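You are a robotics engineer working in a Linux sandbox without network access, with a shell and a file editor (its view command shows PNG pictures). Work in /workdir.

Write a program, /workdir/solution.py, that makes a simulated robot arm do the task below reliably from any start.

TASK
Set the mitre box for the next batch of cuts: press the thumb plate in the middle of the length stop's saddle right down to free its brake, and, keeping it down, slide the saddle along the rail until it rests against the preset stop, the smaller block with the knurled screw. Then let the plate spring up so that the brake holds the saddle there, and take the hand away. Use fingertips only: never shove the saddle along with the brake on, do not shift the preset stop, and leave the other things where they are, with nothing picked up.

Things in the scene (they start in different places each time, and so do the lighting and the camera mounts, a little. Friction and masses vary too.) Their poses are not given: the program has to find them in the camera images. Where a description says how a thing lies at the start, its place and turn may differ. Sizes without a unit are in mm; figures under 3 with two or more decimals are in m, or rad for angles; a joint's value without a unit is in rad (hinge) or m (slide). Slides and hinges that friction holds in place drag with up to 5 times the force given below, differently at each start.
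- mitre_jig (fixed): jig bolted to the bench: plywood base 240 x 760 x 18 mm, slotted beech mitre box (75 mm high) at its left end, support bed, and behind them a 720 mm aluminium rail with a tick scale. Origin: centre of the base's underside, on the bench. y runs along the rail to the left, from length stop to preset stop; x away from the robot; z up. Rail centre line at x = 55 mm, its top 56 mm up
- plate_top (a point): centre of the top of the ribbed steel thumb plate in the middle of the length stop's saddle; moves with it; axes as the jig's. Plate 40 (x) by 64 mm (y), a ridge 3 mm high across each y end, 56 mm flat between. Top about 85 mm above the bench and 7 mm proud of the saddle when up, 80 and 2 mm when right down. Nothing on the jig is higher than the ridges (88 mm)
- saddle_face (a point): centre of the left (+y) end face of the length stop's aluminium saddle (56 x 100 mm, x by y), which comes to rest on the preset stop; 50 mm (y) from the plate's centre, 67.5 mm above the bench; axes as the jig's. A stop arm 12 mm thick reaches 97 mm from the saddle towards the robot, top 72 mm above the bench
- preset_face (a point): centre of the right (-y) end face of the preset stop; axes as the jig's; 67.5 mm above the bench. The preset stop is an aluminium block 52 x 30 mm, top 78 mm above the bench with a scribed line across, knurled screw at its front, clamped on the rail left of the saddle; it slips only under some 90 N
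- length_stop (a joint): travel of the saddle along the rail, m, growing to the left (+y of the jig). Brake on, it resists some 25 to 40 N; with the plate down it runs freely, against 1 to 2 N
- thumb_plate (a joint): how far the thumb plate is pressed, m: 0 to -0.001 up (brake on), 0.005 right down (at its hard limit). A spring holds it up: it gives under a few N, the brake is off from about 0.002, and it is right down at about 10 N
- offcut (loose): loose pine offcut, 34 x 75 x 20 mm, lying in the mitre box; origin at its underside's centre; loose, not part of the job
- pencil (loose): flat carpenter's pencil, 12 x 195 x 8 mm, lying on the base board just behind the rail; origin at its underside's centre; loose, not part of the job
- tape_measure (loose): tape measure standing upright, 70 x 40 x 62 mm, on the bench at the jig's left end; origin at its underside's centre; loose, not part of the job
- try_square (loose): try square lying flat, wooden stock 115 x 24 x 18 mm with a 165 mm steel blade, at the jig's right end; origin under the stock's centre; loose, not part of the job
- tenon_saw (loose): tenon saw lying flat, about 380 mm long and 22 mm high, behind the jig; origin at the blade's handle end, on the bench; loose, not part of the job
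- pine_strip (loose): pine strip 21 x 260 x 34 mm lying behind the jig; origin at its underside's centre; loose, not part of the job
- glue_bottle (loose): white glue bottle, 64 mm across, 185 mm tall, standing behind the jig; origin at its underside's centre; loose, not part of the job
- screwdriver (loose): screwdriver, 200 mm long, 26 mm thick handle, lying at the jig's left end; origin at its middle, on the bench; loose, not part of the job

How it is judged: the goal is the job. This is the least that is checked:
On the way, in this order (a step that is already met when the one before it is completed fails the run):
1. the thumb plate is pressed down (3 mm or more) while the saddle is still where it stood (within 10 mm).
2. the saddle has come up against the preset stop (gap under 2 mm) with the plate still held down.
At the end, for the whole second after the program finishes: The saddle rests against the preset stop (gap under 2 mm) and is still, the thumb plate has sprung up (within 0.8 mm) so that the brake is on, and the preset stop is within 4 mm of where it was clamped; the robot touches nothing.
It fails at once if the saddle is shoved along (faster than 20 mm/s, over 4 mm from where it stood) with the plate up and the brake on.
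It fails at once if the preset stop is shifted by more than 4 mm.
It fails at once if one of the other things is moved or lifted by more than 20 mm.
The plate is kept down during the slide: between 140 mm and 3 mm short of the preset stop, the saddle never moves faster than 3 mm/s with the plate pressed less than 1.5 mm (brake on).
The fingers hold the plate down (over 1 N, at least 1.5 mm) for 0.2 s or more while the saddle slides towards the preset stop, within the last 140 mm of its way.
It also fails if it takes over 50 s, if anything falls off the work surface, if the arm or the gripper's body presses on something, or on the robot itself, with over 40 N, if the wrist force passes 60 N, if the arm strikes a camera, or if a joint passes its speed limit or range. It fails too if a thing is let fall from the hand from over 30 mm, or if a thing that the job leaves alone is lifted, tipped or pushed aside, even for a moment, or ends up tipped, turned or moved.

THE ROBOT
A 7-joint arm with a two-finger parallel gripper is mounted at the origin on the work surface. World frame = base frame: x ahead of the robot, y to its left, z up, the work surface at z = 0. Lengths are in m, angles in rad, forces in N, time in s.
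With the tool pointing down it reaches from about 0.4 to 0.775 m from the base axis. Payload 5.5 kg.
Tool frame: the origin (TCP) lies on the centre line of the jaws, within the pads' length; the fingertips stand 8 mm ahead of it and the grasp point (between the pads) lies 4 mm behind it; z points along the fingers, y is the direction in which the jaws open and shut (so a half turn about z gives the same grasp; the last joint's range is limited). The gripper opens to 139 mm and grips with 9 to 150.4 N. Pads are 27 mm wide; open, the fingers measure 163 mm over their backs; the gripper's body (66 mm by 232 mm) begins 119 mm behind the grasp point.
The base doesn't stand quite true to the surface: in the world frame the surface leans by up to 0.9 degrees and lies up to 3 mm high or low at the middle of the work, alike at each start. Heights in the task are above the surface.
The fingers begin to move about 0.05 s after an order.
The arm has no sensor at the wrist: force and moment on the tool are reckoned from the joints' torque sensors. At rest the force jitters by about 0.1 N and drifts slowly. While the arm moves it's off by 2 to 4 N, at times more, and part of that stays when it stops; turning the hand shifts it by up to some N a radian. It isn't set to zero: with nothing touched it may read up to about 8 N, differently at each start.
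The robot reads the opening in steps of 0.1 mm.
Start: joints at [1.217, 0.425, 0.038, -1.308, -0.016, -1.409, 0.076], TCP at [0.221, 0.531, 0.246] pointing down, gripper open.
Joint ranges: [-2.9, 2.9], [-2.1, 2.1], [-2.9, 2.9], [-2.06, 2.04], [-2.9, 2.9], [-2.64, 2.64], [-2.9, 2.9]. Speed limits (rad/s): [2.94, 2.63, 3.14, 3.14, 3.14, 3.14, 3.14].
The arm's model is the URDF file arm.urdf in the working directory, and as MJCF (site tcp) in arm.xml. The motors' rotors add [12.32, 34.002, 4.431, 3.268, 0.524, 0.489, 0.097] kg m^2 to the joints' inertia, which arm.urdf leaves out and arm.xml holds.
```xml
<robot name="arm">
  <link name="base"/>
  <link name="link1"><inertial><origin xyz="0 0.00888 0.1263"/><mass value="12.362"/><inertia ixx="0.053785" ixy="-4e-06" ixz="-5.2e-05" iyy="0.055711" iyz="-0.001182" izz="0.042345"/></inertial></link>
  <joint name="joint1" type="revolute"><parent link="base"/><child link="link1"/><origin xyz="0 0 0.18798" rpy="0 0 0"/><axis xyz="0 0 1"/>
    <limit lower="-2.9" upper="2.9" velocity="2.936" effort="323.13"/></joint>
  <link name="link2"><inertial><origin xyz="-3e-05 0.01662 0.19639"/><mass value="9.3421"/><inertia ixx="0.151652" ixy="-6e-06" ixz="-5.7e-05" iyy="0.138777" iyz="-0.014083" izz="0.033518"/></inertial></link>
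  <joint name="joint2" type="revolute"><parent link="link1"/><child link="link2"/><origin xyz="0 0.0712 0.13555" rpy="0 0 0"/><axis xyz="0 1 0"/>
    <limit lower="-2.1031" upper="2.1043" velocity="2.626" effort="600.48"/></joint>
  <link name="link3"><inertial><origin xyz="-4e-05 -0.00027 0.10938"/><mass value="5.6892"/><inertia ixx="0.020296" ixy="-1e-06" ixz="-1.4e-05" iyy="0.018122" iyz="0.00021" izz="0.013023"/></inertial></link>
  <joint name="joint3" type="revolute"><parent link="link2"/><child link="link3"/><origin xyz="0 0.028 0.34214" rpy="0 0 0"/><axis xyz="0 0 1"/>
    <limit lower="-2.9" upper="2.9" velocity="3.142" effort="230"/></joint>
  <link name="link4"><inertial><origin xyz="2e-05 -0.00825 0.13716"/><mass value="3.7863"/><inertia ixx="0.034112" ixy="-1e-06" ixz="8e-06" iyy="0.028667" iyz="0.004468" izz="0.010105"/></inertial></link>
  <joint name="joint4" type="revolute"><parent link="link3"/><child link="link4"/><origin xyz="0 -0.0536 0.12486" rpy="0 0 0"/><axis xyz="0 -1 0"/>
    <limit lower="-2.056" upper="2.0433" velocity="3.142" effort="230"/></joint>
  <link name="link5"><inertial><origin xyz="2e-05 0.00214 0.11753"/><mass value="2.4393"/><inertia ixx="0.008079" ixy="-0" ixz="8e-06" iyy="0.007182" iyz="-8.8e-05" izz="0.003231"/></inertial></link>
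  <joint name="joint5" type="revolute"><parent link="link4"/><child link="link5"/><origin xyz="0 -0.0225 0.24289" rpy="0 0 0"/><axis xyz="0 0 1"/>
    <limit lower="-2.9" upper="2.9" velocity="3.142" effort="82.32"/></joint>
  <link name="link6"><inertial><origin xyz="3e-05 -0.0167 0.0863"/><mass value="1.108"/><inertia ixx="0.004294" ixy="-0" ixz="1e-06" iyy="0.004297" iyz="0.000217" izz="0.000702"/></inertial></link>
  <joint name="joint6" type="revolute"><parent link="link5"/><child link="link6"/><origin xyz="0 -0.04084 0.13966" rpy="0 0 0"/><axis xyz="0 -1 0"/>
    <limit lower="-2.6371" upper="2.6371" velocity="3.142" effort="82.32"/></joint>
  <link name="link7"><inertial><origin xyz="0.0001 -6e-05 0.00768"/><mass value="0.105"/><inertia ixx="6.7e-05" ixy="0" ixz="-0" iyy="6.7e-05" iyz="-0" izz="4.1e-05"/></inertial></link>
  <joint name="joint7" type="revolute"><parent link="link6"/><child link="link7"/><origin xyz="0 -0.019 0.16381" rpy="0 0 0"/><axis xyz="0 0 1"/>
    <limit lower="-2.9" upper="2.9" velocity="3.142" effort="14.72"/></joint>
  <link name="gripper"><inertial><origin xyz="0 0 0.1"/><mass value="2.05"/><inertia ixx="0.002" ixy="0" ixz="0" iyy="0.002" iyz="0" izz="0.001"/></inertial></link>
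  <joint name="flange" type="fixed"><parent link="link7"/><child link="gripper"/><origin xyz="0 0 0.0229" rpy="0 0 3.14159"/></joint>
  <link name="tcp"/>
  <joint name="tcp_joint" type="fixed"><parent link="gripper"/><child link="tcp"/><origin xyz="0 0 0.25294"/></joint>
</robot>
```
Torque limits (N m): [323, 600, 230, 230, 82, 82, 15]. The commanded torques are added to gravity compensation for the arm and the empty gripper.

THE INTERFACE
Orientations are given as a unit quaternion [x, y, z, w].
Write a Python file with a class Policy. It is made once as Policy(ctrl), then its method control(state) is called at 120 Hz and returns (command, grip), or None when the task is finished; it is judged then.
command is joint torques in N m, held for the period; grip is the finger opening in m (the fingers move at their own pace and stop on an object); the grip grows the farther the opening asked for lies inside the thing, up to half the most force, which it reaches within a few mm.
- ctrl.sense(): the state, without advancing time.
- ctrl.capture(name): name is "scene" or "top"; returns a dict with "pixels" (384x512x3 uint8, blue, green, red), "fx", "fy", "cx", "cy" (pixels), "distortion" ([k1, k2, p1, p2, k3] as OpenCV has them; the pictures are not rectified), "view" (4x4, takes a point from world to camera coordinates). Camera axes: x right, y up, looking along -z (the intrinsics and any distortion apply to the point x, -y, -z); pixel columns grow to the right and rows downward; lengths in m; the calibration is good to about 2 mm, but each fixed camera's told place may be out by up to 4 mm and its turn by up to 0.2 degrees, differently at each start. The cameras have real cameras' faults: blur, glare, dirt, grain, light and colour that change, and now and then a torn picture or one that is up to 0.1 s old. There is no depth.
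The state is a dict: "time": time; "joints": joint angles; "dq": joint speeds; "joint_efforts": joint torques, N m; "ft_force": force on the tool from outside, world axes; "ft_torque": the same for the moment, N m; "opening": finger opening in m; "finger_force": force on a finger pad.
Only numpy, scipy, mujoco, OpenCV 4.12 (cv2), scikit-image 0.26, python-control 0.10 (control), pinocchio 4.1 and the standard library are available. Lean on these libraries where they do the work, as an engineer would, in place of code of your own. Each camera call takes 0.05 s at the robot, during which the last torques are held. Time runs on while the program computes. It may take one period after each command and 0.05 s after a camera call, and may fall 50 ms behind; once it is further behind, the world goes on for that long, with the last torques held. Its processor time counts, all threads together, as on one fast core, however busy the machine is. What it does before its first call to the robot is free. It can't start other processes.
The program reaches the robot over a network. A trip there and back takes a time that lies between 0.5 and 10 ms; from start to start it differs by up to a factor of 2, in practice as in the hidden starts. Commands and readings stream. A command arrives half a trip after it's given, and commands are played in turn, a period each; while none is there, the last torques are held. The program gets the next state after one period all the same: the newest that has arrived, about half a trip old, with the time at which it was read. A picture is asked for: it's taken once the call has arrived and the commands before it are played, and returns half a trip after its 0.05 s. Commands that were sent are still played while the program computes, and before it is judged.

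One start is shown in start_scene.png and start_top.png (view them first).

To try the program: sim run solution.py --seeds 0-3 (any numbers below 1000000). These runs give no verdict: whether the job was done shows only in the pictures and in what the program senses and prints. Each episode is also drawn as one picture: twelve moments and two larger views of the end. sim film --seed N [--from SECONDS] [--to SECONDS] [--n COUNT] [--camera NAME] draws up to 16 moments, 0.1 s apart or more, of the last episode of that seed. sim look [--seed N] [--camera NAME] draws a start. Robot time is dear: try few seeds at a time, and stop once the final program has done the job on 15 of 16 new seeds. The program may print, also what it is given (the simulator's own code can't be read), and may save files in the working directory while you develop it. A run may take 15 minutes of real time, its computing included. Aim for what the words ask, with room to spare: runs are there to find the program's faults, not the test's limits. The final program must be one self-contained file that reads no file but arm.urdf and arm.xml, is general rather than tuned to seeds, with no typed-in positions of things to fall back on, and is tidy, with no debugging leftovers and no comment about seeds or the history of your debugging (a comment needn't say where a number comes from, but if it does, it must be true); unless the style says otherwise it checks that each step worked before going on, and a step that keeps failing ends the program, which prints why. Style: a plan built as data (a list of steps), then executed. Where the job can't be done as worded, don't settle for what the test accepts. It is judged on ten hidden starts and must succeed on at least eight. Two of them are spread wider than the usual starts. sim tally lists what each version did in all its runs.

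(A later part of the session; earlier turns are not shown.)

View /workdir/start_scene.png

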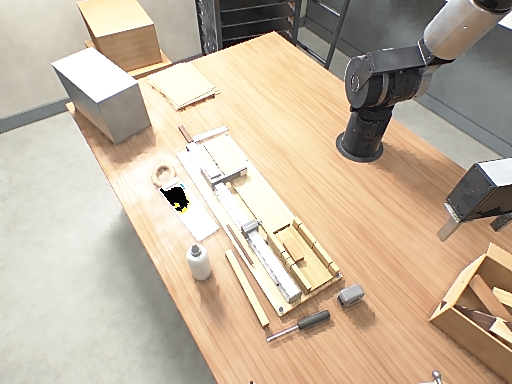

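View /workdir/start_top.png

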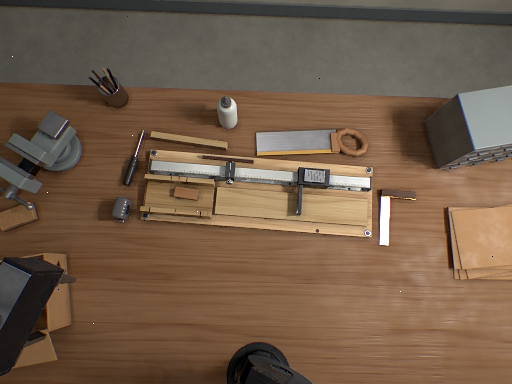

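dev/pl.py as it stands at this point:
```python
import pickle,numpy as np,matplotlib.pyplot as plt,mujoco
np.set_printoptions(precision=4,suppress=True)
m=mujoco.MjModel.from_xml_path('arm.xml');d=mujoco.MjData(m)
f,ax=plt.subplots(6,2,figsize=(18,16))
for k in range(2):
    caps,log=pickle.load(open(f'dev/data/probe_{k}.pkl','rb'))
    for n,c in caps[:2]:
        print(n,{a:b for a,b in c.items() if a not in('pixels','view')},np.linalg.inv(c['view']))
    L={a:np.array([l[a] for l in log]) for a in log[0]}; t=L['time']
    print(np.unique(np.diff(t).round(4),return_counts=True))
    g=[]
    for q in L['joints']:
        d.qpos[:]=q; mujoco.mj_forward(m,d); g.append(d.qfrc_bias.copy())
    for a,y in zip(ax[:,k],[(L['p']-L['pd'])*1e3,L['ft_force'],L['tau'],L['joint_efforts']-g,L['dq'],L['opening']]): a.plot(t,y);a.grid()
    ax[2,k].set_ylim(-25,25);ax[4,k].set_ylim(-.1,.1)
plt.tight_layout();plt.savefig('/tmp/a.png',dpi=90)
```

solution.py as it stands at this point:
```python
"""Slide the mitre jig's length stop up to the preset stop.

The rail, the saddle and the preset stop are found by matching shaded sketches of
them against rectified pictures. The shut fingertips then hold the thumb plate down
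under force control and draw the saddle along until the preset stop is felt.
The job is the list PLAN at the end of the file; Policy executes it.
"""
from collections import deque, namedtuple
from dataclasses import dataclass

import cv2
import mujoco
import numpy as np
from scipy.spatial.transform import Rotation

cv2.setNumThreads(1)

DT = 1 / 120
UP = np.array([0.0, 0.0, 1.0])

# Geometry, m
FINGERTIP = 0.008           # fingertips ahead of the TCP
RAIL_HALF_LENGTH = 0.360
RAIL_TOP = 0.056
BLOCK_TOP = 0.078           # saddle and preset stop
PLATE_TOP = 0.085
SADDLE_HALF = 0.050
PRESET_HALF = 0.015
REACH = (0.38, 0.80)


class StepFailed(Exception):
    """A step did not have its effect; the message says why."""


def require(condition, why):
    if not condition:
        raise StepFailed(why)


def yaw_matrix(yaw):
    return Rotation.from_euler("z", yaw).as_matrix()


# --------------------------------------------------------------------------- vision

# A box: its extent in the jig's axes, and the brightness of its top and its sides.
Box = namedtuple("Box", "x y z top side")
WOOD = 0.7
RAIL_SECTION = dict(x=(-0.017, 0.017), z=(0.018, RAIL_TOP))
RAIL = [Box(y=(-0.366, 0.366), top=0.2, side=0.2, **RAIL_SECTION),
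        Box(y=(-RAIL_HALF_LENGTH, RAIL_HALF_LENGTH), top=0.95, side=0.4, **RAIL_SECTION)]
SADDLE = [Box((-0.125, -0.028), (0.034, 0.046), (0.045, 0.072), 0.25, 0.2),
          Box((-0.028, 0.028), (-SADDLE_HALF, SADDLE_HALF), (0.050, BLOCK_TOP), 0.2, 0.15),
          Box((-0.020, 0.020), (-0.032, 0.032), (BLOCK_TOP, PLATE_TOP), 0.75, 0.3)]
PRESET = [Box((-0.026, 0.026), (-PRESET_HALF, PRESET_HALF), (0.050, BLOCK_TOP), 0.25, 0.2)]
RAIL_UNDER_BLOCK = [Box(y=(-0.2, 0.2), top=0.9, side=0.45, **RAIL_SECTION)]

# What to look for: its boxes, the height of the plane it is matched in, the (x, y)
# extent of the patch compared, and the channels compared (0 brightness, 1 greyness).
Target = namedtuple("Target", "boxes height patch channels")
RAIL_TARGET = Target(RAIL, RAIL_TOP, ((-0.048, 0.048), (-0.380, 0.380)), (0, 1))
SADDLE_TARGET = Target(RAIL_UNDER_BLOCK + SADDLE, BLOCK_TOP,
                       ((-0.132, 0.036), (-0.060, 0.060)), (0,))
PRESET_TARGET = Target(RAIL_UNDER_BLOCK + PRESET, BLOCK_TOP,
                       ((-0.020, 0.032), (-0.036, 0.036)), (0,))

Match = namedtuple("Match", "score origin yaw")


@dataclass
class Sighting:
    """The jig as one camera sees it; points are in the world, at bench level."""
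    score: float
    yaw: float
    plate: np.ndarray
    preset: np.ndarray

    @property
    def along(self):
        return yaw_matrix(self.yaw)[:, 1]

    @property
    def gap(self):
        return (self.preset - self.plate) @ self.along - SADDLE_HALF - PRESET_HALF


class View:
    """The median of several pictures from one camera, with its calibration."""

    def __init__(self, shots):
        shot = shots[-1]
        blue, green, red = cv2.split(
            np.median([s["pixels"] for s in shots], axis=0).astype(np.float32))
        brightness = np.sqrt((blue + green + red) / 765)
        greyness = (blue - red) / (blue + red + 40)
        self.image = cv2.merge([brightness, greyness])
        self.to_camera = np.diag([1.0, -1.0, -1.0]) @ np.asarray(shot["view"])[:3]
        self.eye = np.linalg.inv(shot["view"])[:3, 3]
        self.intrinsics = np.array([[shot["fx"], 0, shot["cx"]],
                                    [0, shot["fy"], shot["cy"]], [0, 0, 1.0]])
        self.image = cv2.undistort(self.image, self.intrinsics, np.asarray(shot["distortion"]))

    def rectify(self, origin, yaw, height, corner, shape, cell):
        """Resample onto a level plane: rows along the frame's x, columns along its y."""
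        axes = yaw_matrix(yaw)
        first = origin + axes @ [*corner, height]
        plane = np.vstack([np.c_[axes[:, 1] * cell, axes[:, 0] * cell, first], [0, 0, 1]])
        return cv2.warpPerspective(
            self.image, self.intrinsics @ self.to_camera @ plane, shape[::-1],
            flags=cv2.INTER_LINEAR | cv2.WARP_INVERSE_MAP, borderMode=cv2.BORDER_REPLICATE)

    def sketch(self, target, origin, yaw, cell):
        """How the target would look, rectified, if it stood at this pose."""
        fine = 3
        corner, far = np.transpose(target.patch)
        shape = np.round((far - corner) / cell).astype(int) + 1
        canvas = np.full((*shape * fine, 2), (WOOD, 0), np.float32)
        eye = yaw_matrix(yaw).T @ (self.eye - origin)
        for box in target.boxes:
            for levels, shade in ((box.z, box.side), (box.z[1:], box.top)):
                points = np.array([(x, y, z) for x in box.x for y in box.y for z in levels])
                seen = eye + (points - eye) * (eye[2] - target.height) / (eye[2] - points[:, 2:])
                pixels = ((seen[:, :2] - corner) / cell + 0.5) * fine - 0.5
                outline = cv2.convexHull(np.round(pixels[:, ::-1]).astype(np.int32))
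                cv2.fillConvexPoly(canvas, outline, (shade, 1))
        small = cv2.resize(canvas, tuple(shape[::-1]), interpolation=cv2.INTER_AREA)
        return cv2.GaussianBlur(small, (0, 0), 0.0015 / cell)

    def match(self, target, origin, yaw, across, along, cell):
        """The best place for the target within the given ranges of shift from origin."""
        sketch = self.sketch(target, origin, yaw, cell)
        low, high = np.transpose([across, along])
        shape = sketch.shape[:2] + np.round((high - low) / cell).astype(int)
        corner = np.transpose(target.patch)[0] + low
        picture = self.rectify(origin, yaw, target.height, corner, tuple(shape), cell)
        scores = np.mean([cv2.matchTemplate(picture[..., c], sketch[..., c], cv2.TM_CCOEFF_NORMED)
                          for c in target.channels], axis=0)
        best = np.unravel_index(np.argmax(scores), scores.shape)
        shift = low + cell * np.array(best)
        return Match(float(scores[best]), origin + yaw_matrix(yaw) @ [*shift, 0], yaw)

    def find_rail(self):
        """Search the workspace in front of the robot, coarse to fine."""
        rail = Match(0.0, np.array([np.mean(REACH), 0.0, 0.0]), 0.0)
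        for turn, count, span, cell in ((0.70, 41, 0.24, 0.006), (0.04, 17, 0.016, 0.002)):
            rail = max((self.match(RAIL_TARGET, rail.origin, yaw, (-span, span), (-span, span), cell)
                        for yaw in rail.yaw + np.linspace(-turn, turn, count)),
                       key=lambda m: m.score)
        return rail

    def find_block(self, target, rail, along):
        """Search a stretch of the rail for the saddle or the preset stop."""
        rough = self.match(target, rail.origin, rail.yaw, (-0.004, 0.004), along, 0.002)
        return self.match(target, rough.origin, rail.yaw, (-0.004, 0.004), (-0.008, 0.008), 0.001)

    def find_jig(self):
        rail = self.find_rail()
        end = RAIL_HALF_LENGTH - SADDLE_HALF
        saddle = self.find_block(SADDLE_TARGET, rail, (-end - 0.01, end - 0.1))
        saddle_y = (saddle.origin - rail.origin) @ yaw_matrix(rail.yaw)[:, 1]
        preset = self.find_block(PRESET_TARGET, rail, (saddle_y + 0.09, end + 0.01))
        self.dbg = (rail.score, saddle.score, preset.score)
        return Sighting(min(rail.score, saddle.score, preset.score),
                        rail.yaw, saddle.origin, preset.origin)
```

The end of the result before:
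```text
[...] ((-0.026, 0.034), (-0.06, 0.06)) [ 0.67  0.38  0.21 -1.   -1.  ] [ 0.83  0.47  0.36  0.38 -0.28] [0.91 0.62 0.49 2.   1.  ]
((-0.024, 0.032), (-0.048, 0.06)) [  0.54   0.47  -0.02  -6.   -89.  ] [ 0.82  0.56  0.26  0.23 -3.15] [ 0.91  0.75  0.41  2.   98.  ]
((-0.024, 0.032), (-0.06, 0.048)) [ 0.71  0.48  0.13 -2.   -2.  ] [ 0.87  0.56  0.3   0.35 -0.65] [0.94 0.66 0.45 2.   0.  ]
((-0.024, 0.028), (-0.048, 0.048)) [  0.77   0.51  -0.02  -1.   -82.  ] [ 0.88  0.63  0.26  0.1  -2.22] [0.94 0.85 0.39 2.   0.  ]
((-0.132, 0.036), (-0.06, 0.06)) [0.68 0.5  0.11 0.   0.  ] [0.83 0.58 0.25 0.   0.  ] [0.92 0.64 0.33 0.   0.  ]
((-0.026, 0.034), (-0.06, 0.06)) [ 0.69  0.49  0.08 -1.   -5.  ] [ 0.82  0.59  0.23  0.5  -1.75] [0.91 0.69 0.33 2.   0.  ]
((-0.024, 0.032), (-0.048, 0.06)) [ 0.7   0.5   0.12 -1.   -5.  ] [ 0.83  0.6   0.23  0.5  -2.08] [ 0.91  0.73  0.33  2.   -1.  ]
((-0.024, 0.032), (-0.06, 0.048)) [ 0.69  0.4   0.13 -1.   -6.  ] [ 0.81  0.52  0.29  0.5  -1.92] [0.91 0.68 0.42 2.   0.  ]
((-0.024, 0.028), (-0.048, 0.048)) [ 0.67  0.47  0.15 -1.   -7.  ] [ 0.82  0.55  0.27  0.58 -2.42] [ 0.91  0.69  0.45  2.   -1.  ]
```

```bash
cd /workdir; python3 - <<'E'
s=open('solution.py').read()
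s=s.replace('''SADDLE = [Box((-0.125, -0.028), (0.034, 0.046), (0.045, 0.072), 0.25, 0.2),
          Box((-0.028''','''SADDLE = [Box((-0.028''')
s=s.replace("((-0.132, 0.036), (-0.060, 0.060))","((-0.024, 0.032), (-0.060, 0.048))")
a=s.index('@dataclass\nclass Sighting'); b=s.index('class View')
s=s[:a]+'''Sighting = namedtuple("Sighting", "rail saddle preset")


@dataclass
class Jig:
    """The rail's heading, and the centres of saddle and preset stop at bench level."""
    yaw: float
    saddle: np.ndarray
    preset: np.ndarray

    @property
    def axes(self):
        return yaw_matrix(self.yaw)

    @property
    def gap(self):
        return (self.preset - self.saddle) @ self.axes[:, 1] - SADDLE_HALF - PRESET_HALF


'''+s[b:]
s=s.replace('''Match = namedtuple("Match", "score origin yaw")


Sighting''','''Match = namedtuple("Match", "score origin yaw")
Sighting''')
s=s.replace('''        self.image = cv2.merge([brightness, greyness])
''','').replace('''cv2.undistort(self.image, self.intrinsics, np.asarray(shot["distortion"]))''','''cv2.undistort(cv2.merge([brightness, greyness]), self.intrinsics,
                                   np.asarray(shot["distortion"]))''')
s=s[:s.index('    def find_jig')]+'''    def sight(self, earlier=None):
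        """Find the jig's parts; of those in an earlier sighting only the saddle moves."""
        rail = earlier.rail if earlier else self.find_rail()
        end = RAIL_HALF_LENGTH - SADDLE_HALF

        def station(block):
            return (block.origin - rail.origin) @ yaw_matrix(rail.yaw)[:, 1]

        if earlier:
            saddle = self.find_block(SADDLE_TARGET, rail, (-end, station(earlier.preset) - 0.05))
            return earlier._replace(saddle=saddle)
        saddle = self.find_block(SADDLE_TARGET, rail, (-end, end - 0.1))
        preset = self.find_block(PRESET_TARGET, rail, (station(saddle) + 0.09, end))
        return Sighting(rail, saddle, preset)


def fuse(sightings):
    """The jig by the most convincing sighting and those that agree with it."""
    clear = {name: s for name, s in sightings.items()
             if s.rail.score > 0.4 and s.saddle.score > 0.55 and s.preset.score > 0.45}
    require(clear, "no camera shows the rail, the saddle and the preset stop clearly")
    best = max(clear.values(), key=lambda s: sum(part.score for part in s))
    used = {name: s for name, s in clear.items()
            if np.linalg.norm(s.saddle.origin - best.saddle.origin) < 0.03
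            and np.linalg.norm(s.preset.origin - best.preset.origin) < 0.03}
    weights = [CAMERA_WEIGHTS[name] for name in used]
    parts = zip(*((s.rail.yaw, s.saddle.origin, s.preset.origin) for s in used.values()))
    return Jig(*(np.average(part, axis=0, weights=weights) for part in parts)), used


# ------------------------------------------------------------------------------ arm

class Arm:
    """Computed-torque tracking of a goal for the fingertips, the tool pointing down."""

    BANDWIDTH = 20.0        # rad/s
    DAMPING = 0.9
    DRY_FRICTION = np.array([4.6, 11.1, 2.9, 3.0, 0.97, 1.46, 0.24])    # N m
    VISCOUS_FRICTION = np.array([4.5, 11.5, 2.2, 2.7, 0.5, 0.6, 0.15])  # N m s
    FRICTION_SHARE = 0.8    # compensating less than all of it avoids hunting
    TORQUE_LIMIT = 0.8 * np.array([323, 600, 230, 230, 82, 82, 15])
    MOVED = [0, 1, 3, 4, 5, 6]  # joint 3 stays put, which fixes the elbow

    def __init__(self):
        self.model = mujoco.MjModel.from_xml_path("arm.xml")
        self.model.opt.gravity[:] = 0
        self.data = mujoco.MjData(self.model)
        self.site = self.model.site("tcp").id
        self.readings = deque(maxlen=30)
        self.force_zero = np.zeros(3)

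    def pose(self, q):
        """The fingertips' position, the tool's orientation and their Jacobian."""
        self.data.qpos[:] = q
        mujoco.mj_kinematics(self.model, self.data)
        mujoco.mj_comPos(self.model, self.data)
        turn = self.data.site_xmat[self.site].reshape(3, 3).copy()
        tip = self.data.site_xpos[self.site] + FINGERTIP * turn[:, 2]
        jacobian = np.zeros((6, 7))
        mujoco.mj_jac(self.model, self.data, jacobian[:3], jacobian[3:], tip,
                      self.model.site_bodyid[self.site])
        return tip, turn, jacobian

    def sense(self, state):
        self.q, self.dq = np.array(state["joints"]), np.array(state["dq"])
        self.opening = state["opening"]
        self.tip, self.turn, _ = self.pose(self.q)
        self.readings.append(np.array(state["ft_force"]))

    def force(self, samples=5):
        """The force on the tool, averaged over the latest readings."""
        return np.mean(list(self.readings)[-samples:], axis=0) - self.force_zero

    def zero_force(self):
        self.force_zero = np.mean(self.readings, axis=0)

    def stay(self):
        """Make the present pose the goal."""
        self.goal, self.yaw = self.tip.copy(), np.arctan2(self.turn[1, 0], self.turn[0, 0])
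        self.q_ref, self.dq_ref, self.ddq_ref = self.q.copy(), np.zeros(7), np.zeros(7)

    def advance_reference(self):
        """One damped Newton step of the joint reference towards the goal."""
        tip, turn, jacobian = self.pose(self.q_ref)
        wanted = yaw_matrix(self.yaw) @ np.diag([1.0, -1.0, -1.0])
        error = np.r_[self.goal - tip, Rotation.from_matrix(wanted @ turn.T).as_rotvec()]
        moved = jacobian[:, self.MOVED]
        speed = np.zeros(7)
        speed[self.MOVED] = np.linalg.solve(moved.T @ moved + 1e-4 * np.eye(6), moved.T @ error) / DT
        speed /= max(1.0, np.abs(speed).max() / 2.0)
        self.ddq_ref += 0.4 * (np.clip((speed - self.dq_ref) / DT, -4, 4) - self.ddq_ref)
        self.dq_ref = speed
        self.q_ref += speed * DT

    def torques(self):
        error = self.q_ref - self.q
        self.advance_reference()
        self.data.qpos[:], self.data.qvel[:] = self.q, self.dq
        self.data.qacc[:] = (self.ddq_ref + self.BANDWIDTH ** 2 * error
                             + 2 * self.DAMPING * self.BANDWIDTH * (self.dq_ref - self.dq))
        mujoco.mj_inverse(self.model, self.data)
        slip = np.tanh((self.dq_ref + 8 * error) / 0.004)
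        friction = self.FRICTION_SHARE * self.DRY_FRICTION * slip + self.VISCOUS_FRICTION * self.dq_ref
        return np.clip(self.data.qfrc_inverse + friction, -self.TORQUE_LIMIT, self.TORQUE_LIMIT)


# ---------------------------------------------------------------------------- steps

class Job:
    """The actions of the plan. Each is a generator that yields once a control period
    and raises StepFailed unless it has had its effect."""

    def __init__(self, ctrl, arm):
        self.ctrl, self.arm = ctrl, arm
        self.home = arm.goal.copy(), arm.yaw
        self.sightings = {}
        self.jig = None
        self.limp = False

    def wait(self, seconds):
        for _ in range(round(seconds / DT)):
            yield

    def move(self, goal, yaw, speed):
        """A straight minimum-jerk move at the given mean speed."""
        arm = self.arm
        start, start_yaw = arm.goal.copy(), arm.yaw
        seconds = max(np.linalg.norm(goal - start) / speed, abs(yaw - start_yaw) / 0.8, 0.5)
        for u in np.linspace(0, 1, round(seconds / DT)):
            share = u ** 3 * (10 - 15 * u + 6 * u * u)
            arm.goal = start + share * (goal - start)
            arm.yaw = start_yaw + share * (yaw - start_yaw)
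            yield
        yield from self.wait(0.15)
        require(np.linalg.norm(arm.tip - goal) < 0.005, "the hand did not arrive")

    def push(self):
        """The force of the fingertips on the jig, in the jig's axes."""
        return -self.arm.force() @ self.jig.axes

    def bear_down(self, force, speed):
        """One period of moving along the rail while pressing down with the given force
        and giving way across the rail."""
        push = self.push()
        require(np.linalg.norm(push) < FORCE_LIMIT, "the force on the fingertips is too high")
        across = -0.0004 * (push[0] - np.clip(push[0], -2, 2))
        rise = np.clip(-0.0004 * (force + push[2]), -0.006, 0.006)
        self.arm.goal = self.arm.goal + self.jig.axes @ [across, speed, rise] * DT

    def look(self, pictures):
        """Find the jig. The arm rests on its own friction while the cameras are busy."""
        self.limp = True
        yield
        shots = {name: [] for name in CAMERA_WEIGHTS}
        for _ in range(pictures):
            for name, taken in shots.items():
                taken.append(self.ctrl.capture(name))
        sightings = {name: View(shots[name]).sight(self.sightings.get(name))
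                     for name in self.sightings or shots}
        yield from self.wait(0.05)
        self.arm.stay()
        self.limp = False
        self.jig, self.sightings = fuse(sightings)

    def hover(self, clearance, speed):
        """Bring the shut fingertips over the plate, the jaws in line with the rail."""
        require(REACH[0] < np.linalg.norm(self.jig.saddle) < REACH[1], "the saddle is out of reach")
        yield from self.move(self.jig.saddle + (PLATE_TOP + clearance) * UP, self.jig.yaw, speed)
        require(self.arm.opening < 0.003, "the fingers did not shut")

    def press(self, force):
        """Feel for the plate and press it to its limit; it must give like a spring."""
        arm = self.arm
        yield from self.wait(0.3)
        arm.zero_force()
        while -self.push()[2] < TOUCH_FORCE:
            require(arm.goal[2] > PLATE_TOP - 0.016, "the fingertips found no plate")
            arm.goal = arm.goal - 0.012 * DT * UP
            yield
        touched = arm.tip[2]
        for _ in range(round(4 / DT)):
            self.bear_down(force, 0.0)
            yield
            if -arm.force(20) @ UP < -0.9 * force:
                break
        else:
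            raise StepFailed("the pressing force did not build up")
        require(touched - arm.tip[2] > 0.002, "what the fingertips pressed did not give")

    def slide(self, force, speed, creep, seat_force):
        """Draw the saddle along, slowing before the preset stop, until it stalls there."""
        arm, along = self.arm, self.jig.axes[:, 1]
        contact = arm.tip @ along + self.jig.gap
        remaining = deque(maxlen=round(0.25 / DT))
        pace = 0.0
        while True:
            remaining.append(contact - arm.tip @ along)
            push = self.push()
            stalled = remaining[0] - remaining[-1] < 0.5 * creep * len(remaining) * DT
            if push[1] > seat_force and stalled or push[1] > BRAKE_FORCE:
                break
            require(-push[2] > PLATE_DOWN_FORCE, "the plate was not held down")
            require(remaining[-1] > -0.035, "the preset stop was not felt")
            wanted = np.clip(2.0 * (remaining[-1] - 0.008), creep, speed)
            pace += np.clip(wanted - pace, -0.15 * DT, 0.08 * DT)
            self.bear_down(force, pace)
            yield
        require(remaining[-1] < 0.015, "the saddle stuck short of the preset stop")

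    def ease(self, force, lean):
        """Slacken the push along the rail to a lean that keeps the saddle on the stop."""
        for _ in range(round(1.0 / DT)):
            self.bear_down(force, np.clip(0.0012 * (lean - self.push()[1]), -0.008, 0.004))
            yield
        require(self.push()[1] > 0.3 * lean, "the saddle is not resting on the preset stop")

    def release(self, height, speed):
        """Rise straight up, so that the plate follows and the brake takes hold."""
        arm = self.arm
        yield from self.move(arm.goal + height * UP, arm.yaw, speed)
        require(np.linalg.norm(arm.force(15)) < 8, "the fingertips still touch something")

    def withdraw(self, clearance, speed):
        """Rise clear of the jig and return to where the cameras see past the arm."""
        arm = self.arm
        if arm.goal[2] < PLATE_TOP + clearance:
            yield from self.move(np.r_[arm.goal[:2], PLATE_TOP + clearance], arm.yaw, speed / 3)
        yield from self.move(*self.home, speed)

    def confirm(self, tolerance):
        require(abs(self.jig.gap) < tolerance,
                f"the cameras show a gap of {1000 * self.jig.gap:.0f} mm at the preset stop")
        yield


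Step = namedtuple("Step", "name action settings")

RELEASE = Step("let the plate spring up", Job.release, dict(height=0.018, speed=0.014))
WITHDRAW = Step("take the hand away", Job.withdraw, dict(clearance=0.08, speed=0.3))
PLAN = [
    Step("find the jig", Job.look, dict(pictures=5)),
    Step("go over the plate", Job.hover, dict(clearance=0.08, speed=0.3)),
    Step("come close to the plate", Job.hover, dict(clearance=0.016, speed=0.08)),
    Step("press the plate down", Job.press, dict(force=PRESS_FORCE)),
    Step("slide to the preset stop", Job.slide,
         dict(force=PRESS_FORCE, speed=0.05, creep=0.01, seat_force=15.0)),
    Step("ease off", Job.ease, dict(force=PRESS_FORCE, lean=6.0)),
    RELEASE,
    WITHDRAW,
    Step("look again", Job.look, dict(pictures=5)),
    Step("confirm the setting", Job.confirm, dict(tolerance=0.006)),
]
RECOVERY = [WITHDRAW]
ATTEMPTS = 3
LATEST_RETRY = 30.0         # s; a later attempt could not finish in time


class Policy:
    def __init__(self, ctrl):
        self.ctrl = ctrl
        self.arm = Arm()
        self.job = None
        self.program = self.run()

    def execute(self, steps):
        """Run the steps in turn; returns whether all of them worked."""
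        for step in steps:
            try:
                yield from step.action(self.job, **step.settings)
            except StepFailed as why:
                print(f"'{step.name}' failed: {why}")
                return False
        return True

    def run(self):
        self.arm.stay()
        self.job = Job(self.ctrl, self.arm)
        for _ in range(ATTEMPTS):
            if (yield from self.execute(PLAN)):
                print("done: the saddle rests against the preset stop")
                return
            if not (yield from self.execute(RECOVERY)) or self.time > LATEST_RETRY:
                break
        print("giving up, for the reason above")

    def control(self, state):
        self.time = state["time"]
        self.arm.sense(state)
        try:
            next(self.program)
        except StopIteration:
            return None
        return (np.zeros(7) if self.job.limp else self.arm.torques()), 0.0
'''
s=s.replace('''REACH = (0.38, 0.80)
''','''REACH = (0.38, 0.80)

# Forces, N
TOUCH_FORCE = 4.0           # more than the reading wanders during a slow approach
PLATE_DOWN_FORCE = 10.0     # holds the plate at its limit
PRESS_FORCE = 22.0
BRAKE_FORCE = 22.0          # the push along the rail stays below what the brake holds
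FORCE_LIMIT = 42.0

# The steeper view is less upset by error in the bench's height.
CAMERA_WEIGHTS = {"top": 0.7, "scene": 0.3}
''')
s=s.replace("if -arm.force(20) @ UP < -0.9 * force:","if arm.force(20)[2] > 0.9 * force:")
open('solution.py','w').write(s)
E
cat > dev/loc.py <<'E'
"""Own rough model of arm + saddle for tuning the controller."""
import sys,numpy as np,mujoco,time
sys.path[:0]=['.']
import solution as S, matplotlib.pyplot as plt
def run(pos=(.6,-.25),yaw=.1,gap=.2,drag=2,mu=.9,delay=1,err=(.003,.004,.008),seed=0,fs=1.0,dz=0):
    rng=np.random.default_rng(seed)
    x=open('arm.xml').read()
    x=x.replace('<site name="tcp"',f'<geom type="box" size=".0135 .012 .02" pos="0 0 .24094" friction="{mu}" solref=".005 1"/><site name="tcp"')
    x=x.replace('</worldbody>',f'''<body pos="{pos[0]} {pos[1]} {dz}" euler=".012 0 {yaw}"><body><joint type="slide" axis="0 1 0" range="-.1 {gap}" frictionloss="{drag}" solreflimit=".005 1" solimpfriction=".99 .999 .001"/>
    <geom type="box" size=".028 .05 .01" pos="0 0 .068" mass=".4" friction="{mu}"/><body><joint type="slide" axis="0 0 -1" range="0 .005" stiffness="1300" springref="-.0027" damping="5" armature=".3" solreflimit=".004 1"/>
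    <geom type="box" size=".02 .032 .003" pos="0 0 .082" mass=".03" friction="{mu}" solref=".005 1"/><geom type="box" size=".02 .002 .003" pos="0 .03 .085" mass=".001" friction="{mu}" solref=".005 1"/></body></body></body></worldbody>''')
    m=mujoco.MjModel.from_xml_string(x); m.opt.gravity[:]=0; m.opt.timestep=1/960; m.opt.cone=1;m.opt.impratio=10;m.opt.noslip_iterations=3
    m.dof_frictionloss[:7]=S.Arm.DRY_FRICTION*fs; m.dof_damping[:7]=S.Arm.VISCOUS_FRICTION
    d=mujoco.MjData(m); d.qpos[:7]=[1.217,.425,.038,-1.308,-.016,-1.409,.076]
    def look(job,pictures):
        job.jig=S.Jig(yaw+err[2],np.array([pos[0]+err[0],pos[1]+err[1],0])+S.yaw_matrix(yaw)[:,1]*d.qpos[7],np.array([pos[0]+err[0],pos[1]+err[1],0])+S.yaw_matrix(yaw)[:,1]*(gap+.065)); yield
    S.PLAN[:]=[s._replace(action=look) if 'pictures' in s.settings else s for s in S.PLAN]
    P=S.Policy(None); Q=[np.zeros(7)]*delay; L=[]; nz=np.zeros(3); F=np.zeros(3); tc=0
    while d.time<50:
        nz+=min(1,np.abs(d.qvel[:7]).max()/.05)*(-.08*nz+.45*rng.normal(size=3))
        t=time.process_time()
        r=P.control(dict(time=d.time,joints=d.qpos[:7]+2e-5*rng.normal(size=7),dq=d.qvel[:7]+4.5e-4*rng.normal(size=7),opening=0,ft_force=F+nz+[2,3,-4]));tc+=time.process_time()-t
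        if r is None: break
        Q.append(r[0]); d.qfrc_applied[:7]=Q.pop(0)
        m.dof_frictionloss[7]=drag if d.qpos[8]>.002 else 30
        mujoco.mj_step(m,d,8); mujoco.mj_rnePostConstraint(m,d); F=d.cfrc_ext[8,3:].copy()
        L.append(np.r_[d.time,(P.arm.tip-P.arm.goal)*1e3,F@S.yaw_matrix(yaw),(gap-d.qpos[7])*1e3,d.qpos[8]*1e3,np.abs(d.qvel[:7]).max(),np.abs(d.qpos[:7]/m.jnt_range[:7,1]).max()])
    L=np.array(L); print('t %.1f gap %.2f plate %.2f Fmax %.1f vmax %.2f range %.2f cpu/tick %.2f ms'%(d.time,L[-1,7],L[-1,8],np.linalg.norm(L[:,4:7],axis=1).max(),L[:,9].max(),L[:,10].max(),tc/len(L)*1e3)); return L
if __name__=='__main__':
    f,ax=plt.subplots(3,3,figsize=(20,12))
    for k,kw in enumerate([{},dict(drag=10,delay=2,pos=(.69,-.33),yaw=.3),dict(mu=.4,drag=6,delay=2,pos=(.44,-.2),yaw=-.3,gap=.33)]):
        L=run(**kw); ax[0,k].plot(L[:,0],L[:,1:4]);ax[1,k].plot(L[:,0],L[:,4:7]);ax[2,k].plot(L[:,0],L[:,7:9]);ax[2,k].set_ylim(-1,8)
    for a in ax.flat:a.grid()
    plt.tight_layout();plt.savefig('/tmp/a.png',dpi=90)
E
python3 dev/loc.py
```

View /tmp/a.png

```text
done: the saddle rests against the preset stop
t 19.5 gap -0.03 plate -0.02 Fmax 28.2 vmax 1.29 range 0.87 cpu/tick 0.21 ms
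'slide to the preset stop' failed: the plate was not held down
'slide to the preset stop' failed: the plate was not held down
'slide to the preset stop' failed: the plate was not held down
giving up, for the reason above
t 39.5 gap -0.07 plate -0.02 Fmax 51.6 vmax 1.22 range 0.84 cpu/tick 0.21 ms
'slide to the preset stop' failed: the force on the fingertips is too high
'slide to the preset stop' failed: the force on the fingertips is too high
'slide to the preset stop' failed: the plate was not held down
giving up, for the reason above
t 33.4 gap 211.58 plate -0.02 Fmax 48.4 vmax 1.51 range 0.96 cpu/tick 0.20 ms
```

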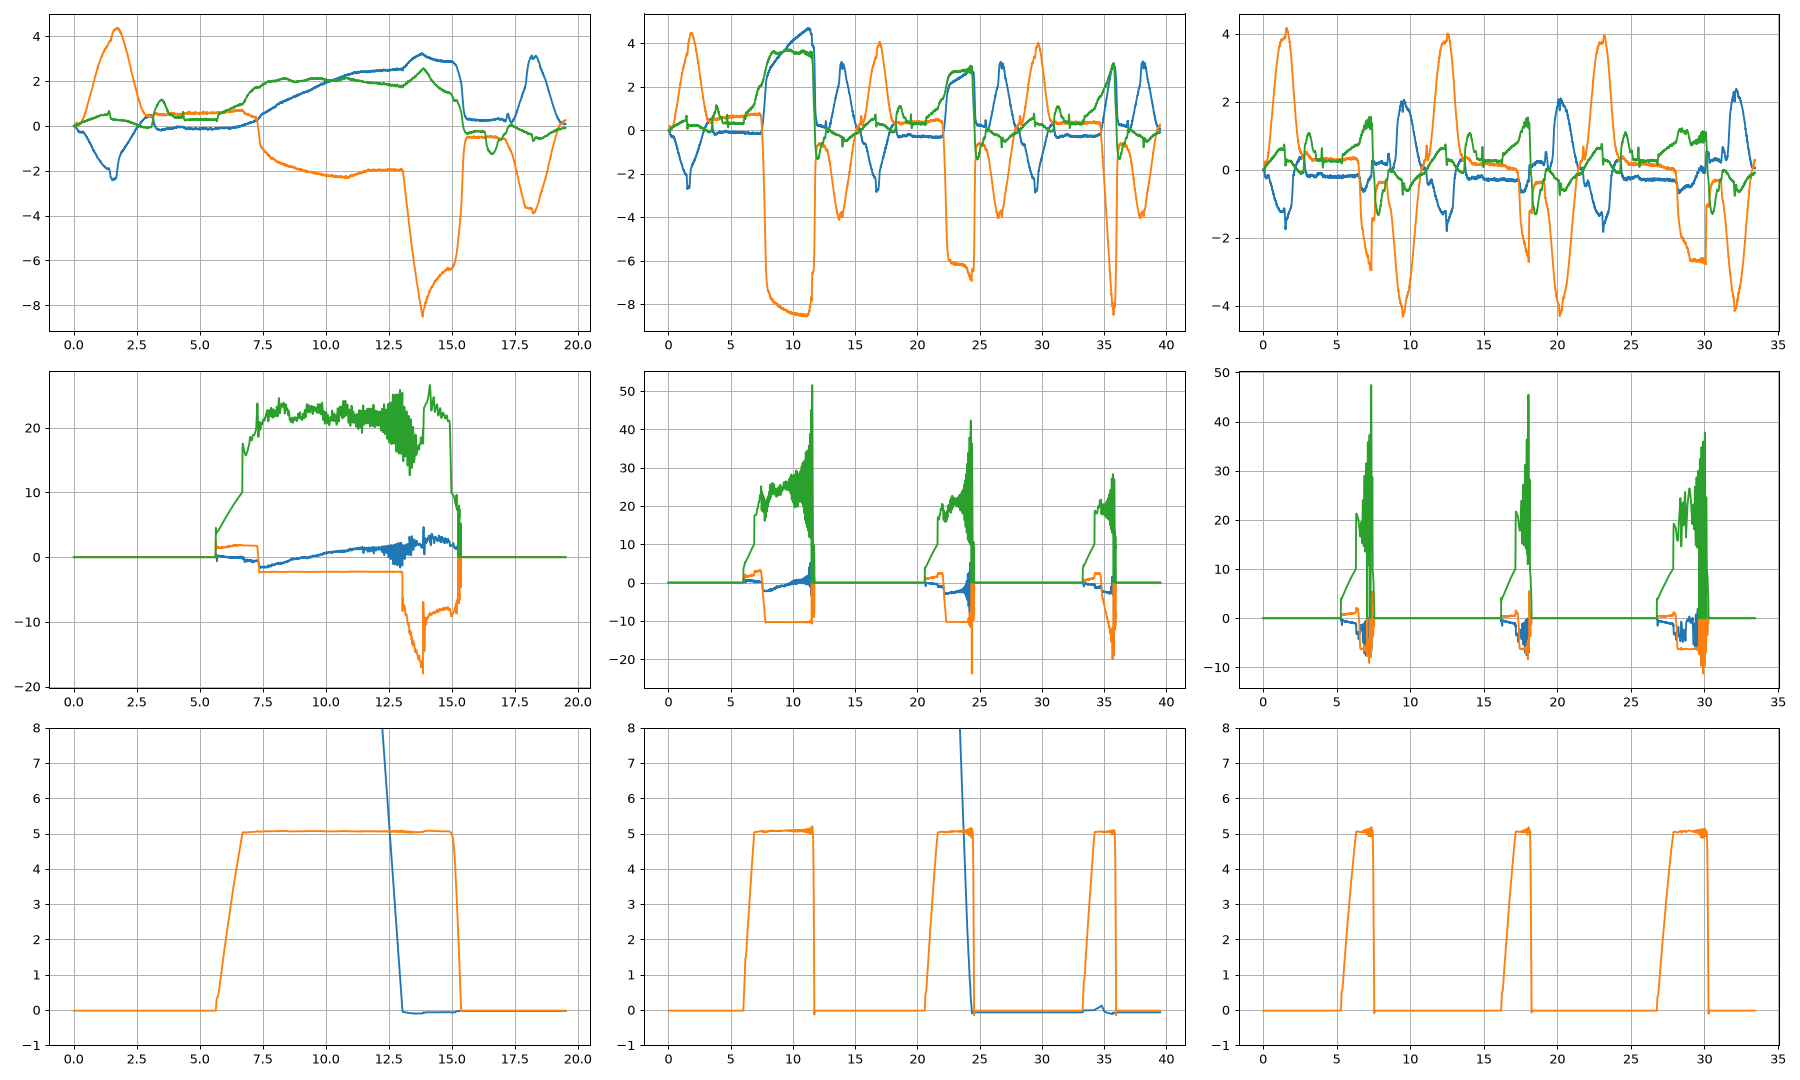

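```bash
cd /workdir; python3 - <<'E'
s=open('solution.py').read()
def rep(a,b):
    global s
    assert a in s,a
    s=s.replace(a,b)
rep('''        """A straight minimum-jerk move at the given mean speed."""
        arm = self.arm
        start, start_yaw = arm.goal.copy(), arm.yaw
        seconds = max(np.linalg.norm(goal - start) / speed, abs(yaw - start_yaw) / 0.8, 0.5)
        for u in np.linspace(0, 1, round(seconds / DT)):
            share = u ** 3 * (10 - 15 * u + 6 * u * u)
            arm.goal = start + share * (goal - start)
            arm.yaw = start_yaw + share * (yaw - start_yaw)
            yield
''','''        """A minimum-jerk move, arcing round the robot's base, at about the given mean speed."""
        arm = self.arm
        start, end = np.r_[to_polar(arm.goal), arm.yaw], np.r_[to_polar(goal), yaw]
        seconds = max(np.linalg.norm(goal - arm.goal) / speed, abs(yaw - arm.yaw) / 0.8, 0.5)
        for u in np.linspace(0, 1, round(seconds / DT)):
            *place, arm.yaw = start + u ** 3 * (10 - 15 * u + 6 * u * u) * (end - start)
            arm.goal = from_polar(*place)
            yield
''')
rep('''

# --------------------------------------------------------------------------- vision''','''

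def to_polar(point):
    """Radius, bearing and height about the robot's base axis."""
    return np.hypot(point[0], point[1]), np.arctan2(point[1], point[0]), point[2]


def from_polar(radius, bearing, height):
    return np.array([radius * np.cos(bearing), radius * np.sin(bearing), height])


# --------------------------------------------------------------------------- vision''')
rep('''        across = -0.0004 * (push[0] - np.clip(push[0], -2, 2))
        rise = np.clip(-0.0004 * (force + push[2]), -0.006, 0.006)
        self.arm.goal = self.arm.goal + self.jig.axes @ [across, speed, rise] * DT
''','''        across = -GIVE * (push[0] - np.clip(push[0], -2, 2))
        rise = np.clip(-GIVE * (force + push[2]), -0.005, 0.005)
        self.velocity += ([across, speed, rise] - self.velocity) * DT / GIVE_LAG
        self.arm.goal = self.arm.goal + self.jig.axes @ self.velocity * DT
''')
rep('''FORCE_LIMIT = 42.0
''','''FORCE_LIMIT = 42.0
GIVE = 0.0003               # m/s of yielding for each N of force error
GIVE_LAG = 0.1              # s; smooths the yielding, against chatter on the plate's limit
''')
rep('''        self.limp = False

    def wait''','''        self.velocity = np.zeros(3)
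        self.limp = False

    def wait''')
rep('''        touched = arm.tip[2]
''','''        touched = arm.tip[2]
        self.velocity = -0.005 * UP
''')
rep('''    def hover(''','''    def swing(self, speed):
        """Swing round to the saddle's bearing at the starting height, above everything."""
        radius, _, height = to_polar(self.home[0])
        reach, bearing, _ = to_polar(self.jig.saddle)
        require(REACH[0] < reach < REACH[1], "the saddle is out of reach")
        yield from self.move(from_polar(radius, bearing, height), self.jig.yaw, speed)

    def hover(''')
rep('''        require(REACH[0] < np.linalg.norm(self.jig.saddle) < REACH[1], "the saddle is out of reach")
''','')
rep('''        if arm.goal[2] < PLATE_TOP + clearance:
            yield from self.move(np.r_[arm.goal[:2], PLATE_TOP + clearance], arm.yaw, speed / 3)
''','''        radius, _, height = to_polar(self.home[0])
        if arm.goal[2] < PLATE_TOP + clearance:
            yield from self.move(np.r_[arm.goal[:2], PLATE_TOP + clearance], arm.yaw, speed / 4)
        yield from self.move(from_polar(radius, to_polar(arm.goal)[1], height), arm.yaw, speed / 2)
''')
rep('''    Step("go over the plate", Job.hover, dict(clearance=0.08, speed=0.3)),
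''','''    Step("swing round to the jig", Job.swing, dict(speed=0.3)),
    Step("go over the plate", Job.hover, dict(clearance=0.05, speed=0.15)),
''')
rep("clearance=0.016, speed=0.08","clearance=0.016, speed=0.06")
rep("clearance=0.08, speed=0.3","clearance=0.05, speed=0.3")
rep("range(round(1.0 / DT))","range(round(1.2 / DT))")
rep("0.0012 * (lean - self.push()[1]), -0.008, 0.004","0.0015 * (lean - self.push()[1]), -0.008, 0.004")
open('solution.py','w').write(s)
E
python3 dev/loc.py
```

View /tmp/a.png

```text
done: the saddle rests against the preset stop
t 20.3 gap -0.03 plate -0.02 Fmax 31.8 vmax 1.09 range 0.75 cpu/tick 0.24 ms
done: the saddle rests against the preset stop
t 21.3 gap -0.07 plate -0.02 Fmax 34.7 vmax 1.10 range 0.65 cpu/tick 0.22 ms
done: the saddle rests against the preset stop
t 23.0 gap -0.03 plate -0.02 Fmax 32.9 vmax 1.09 range 0.90 cpu/tick 0.22 ms
```

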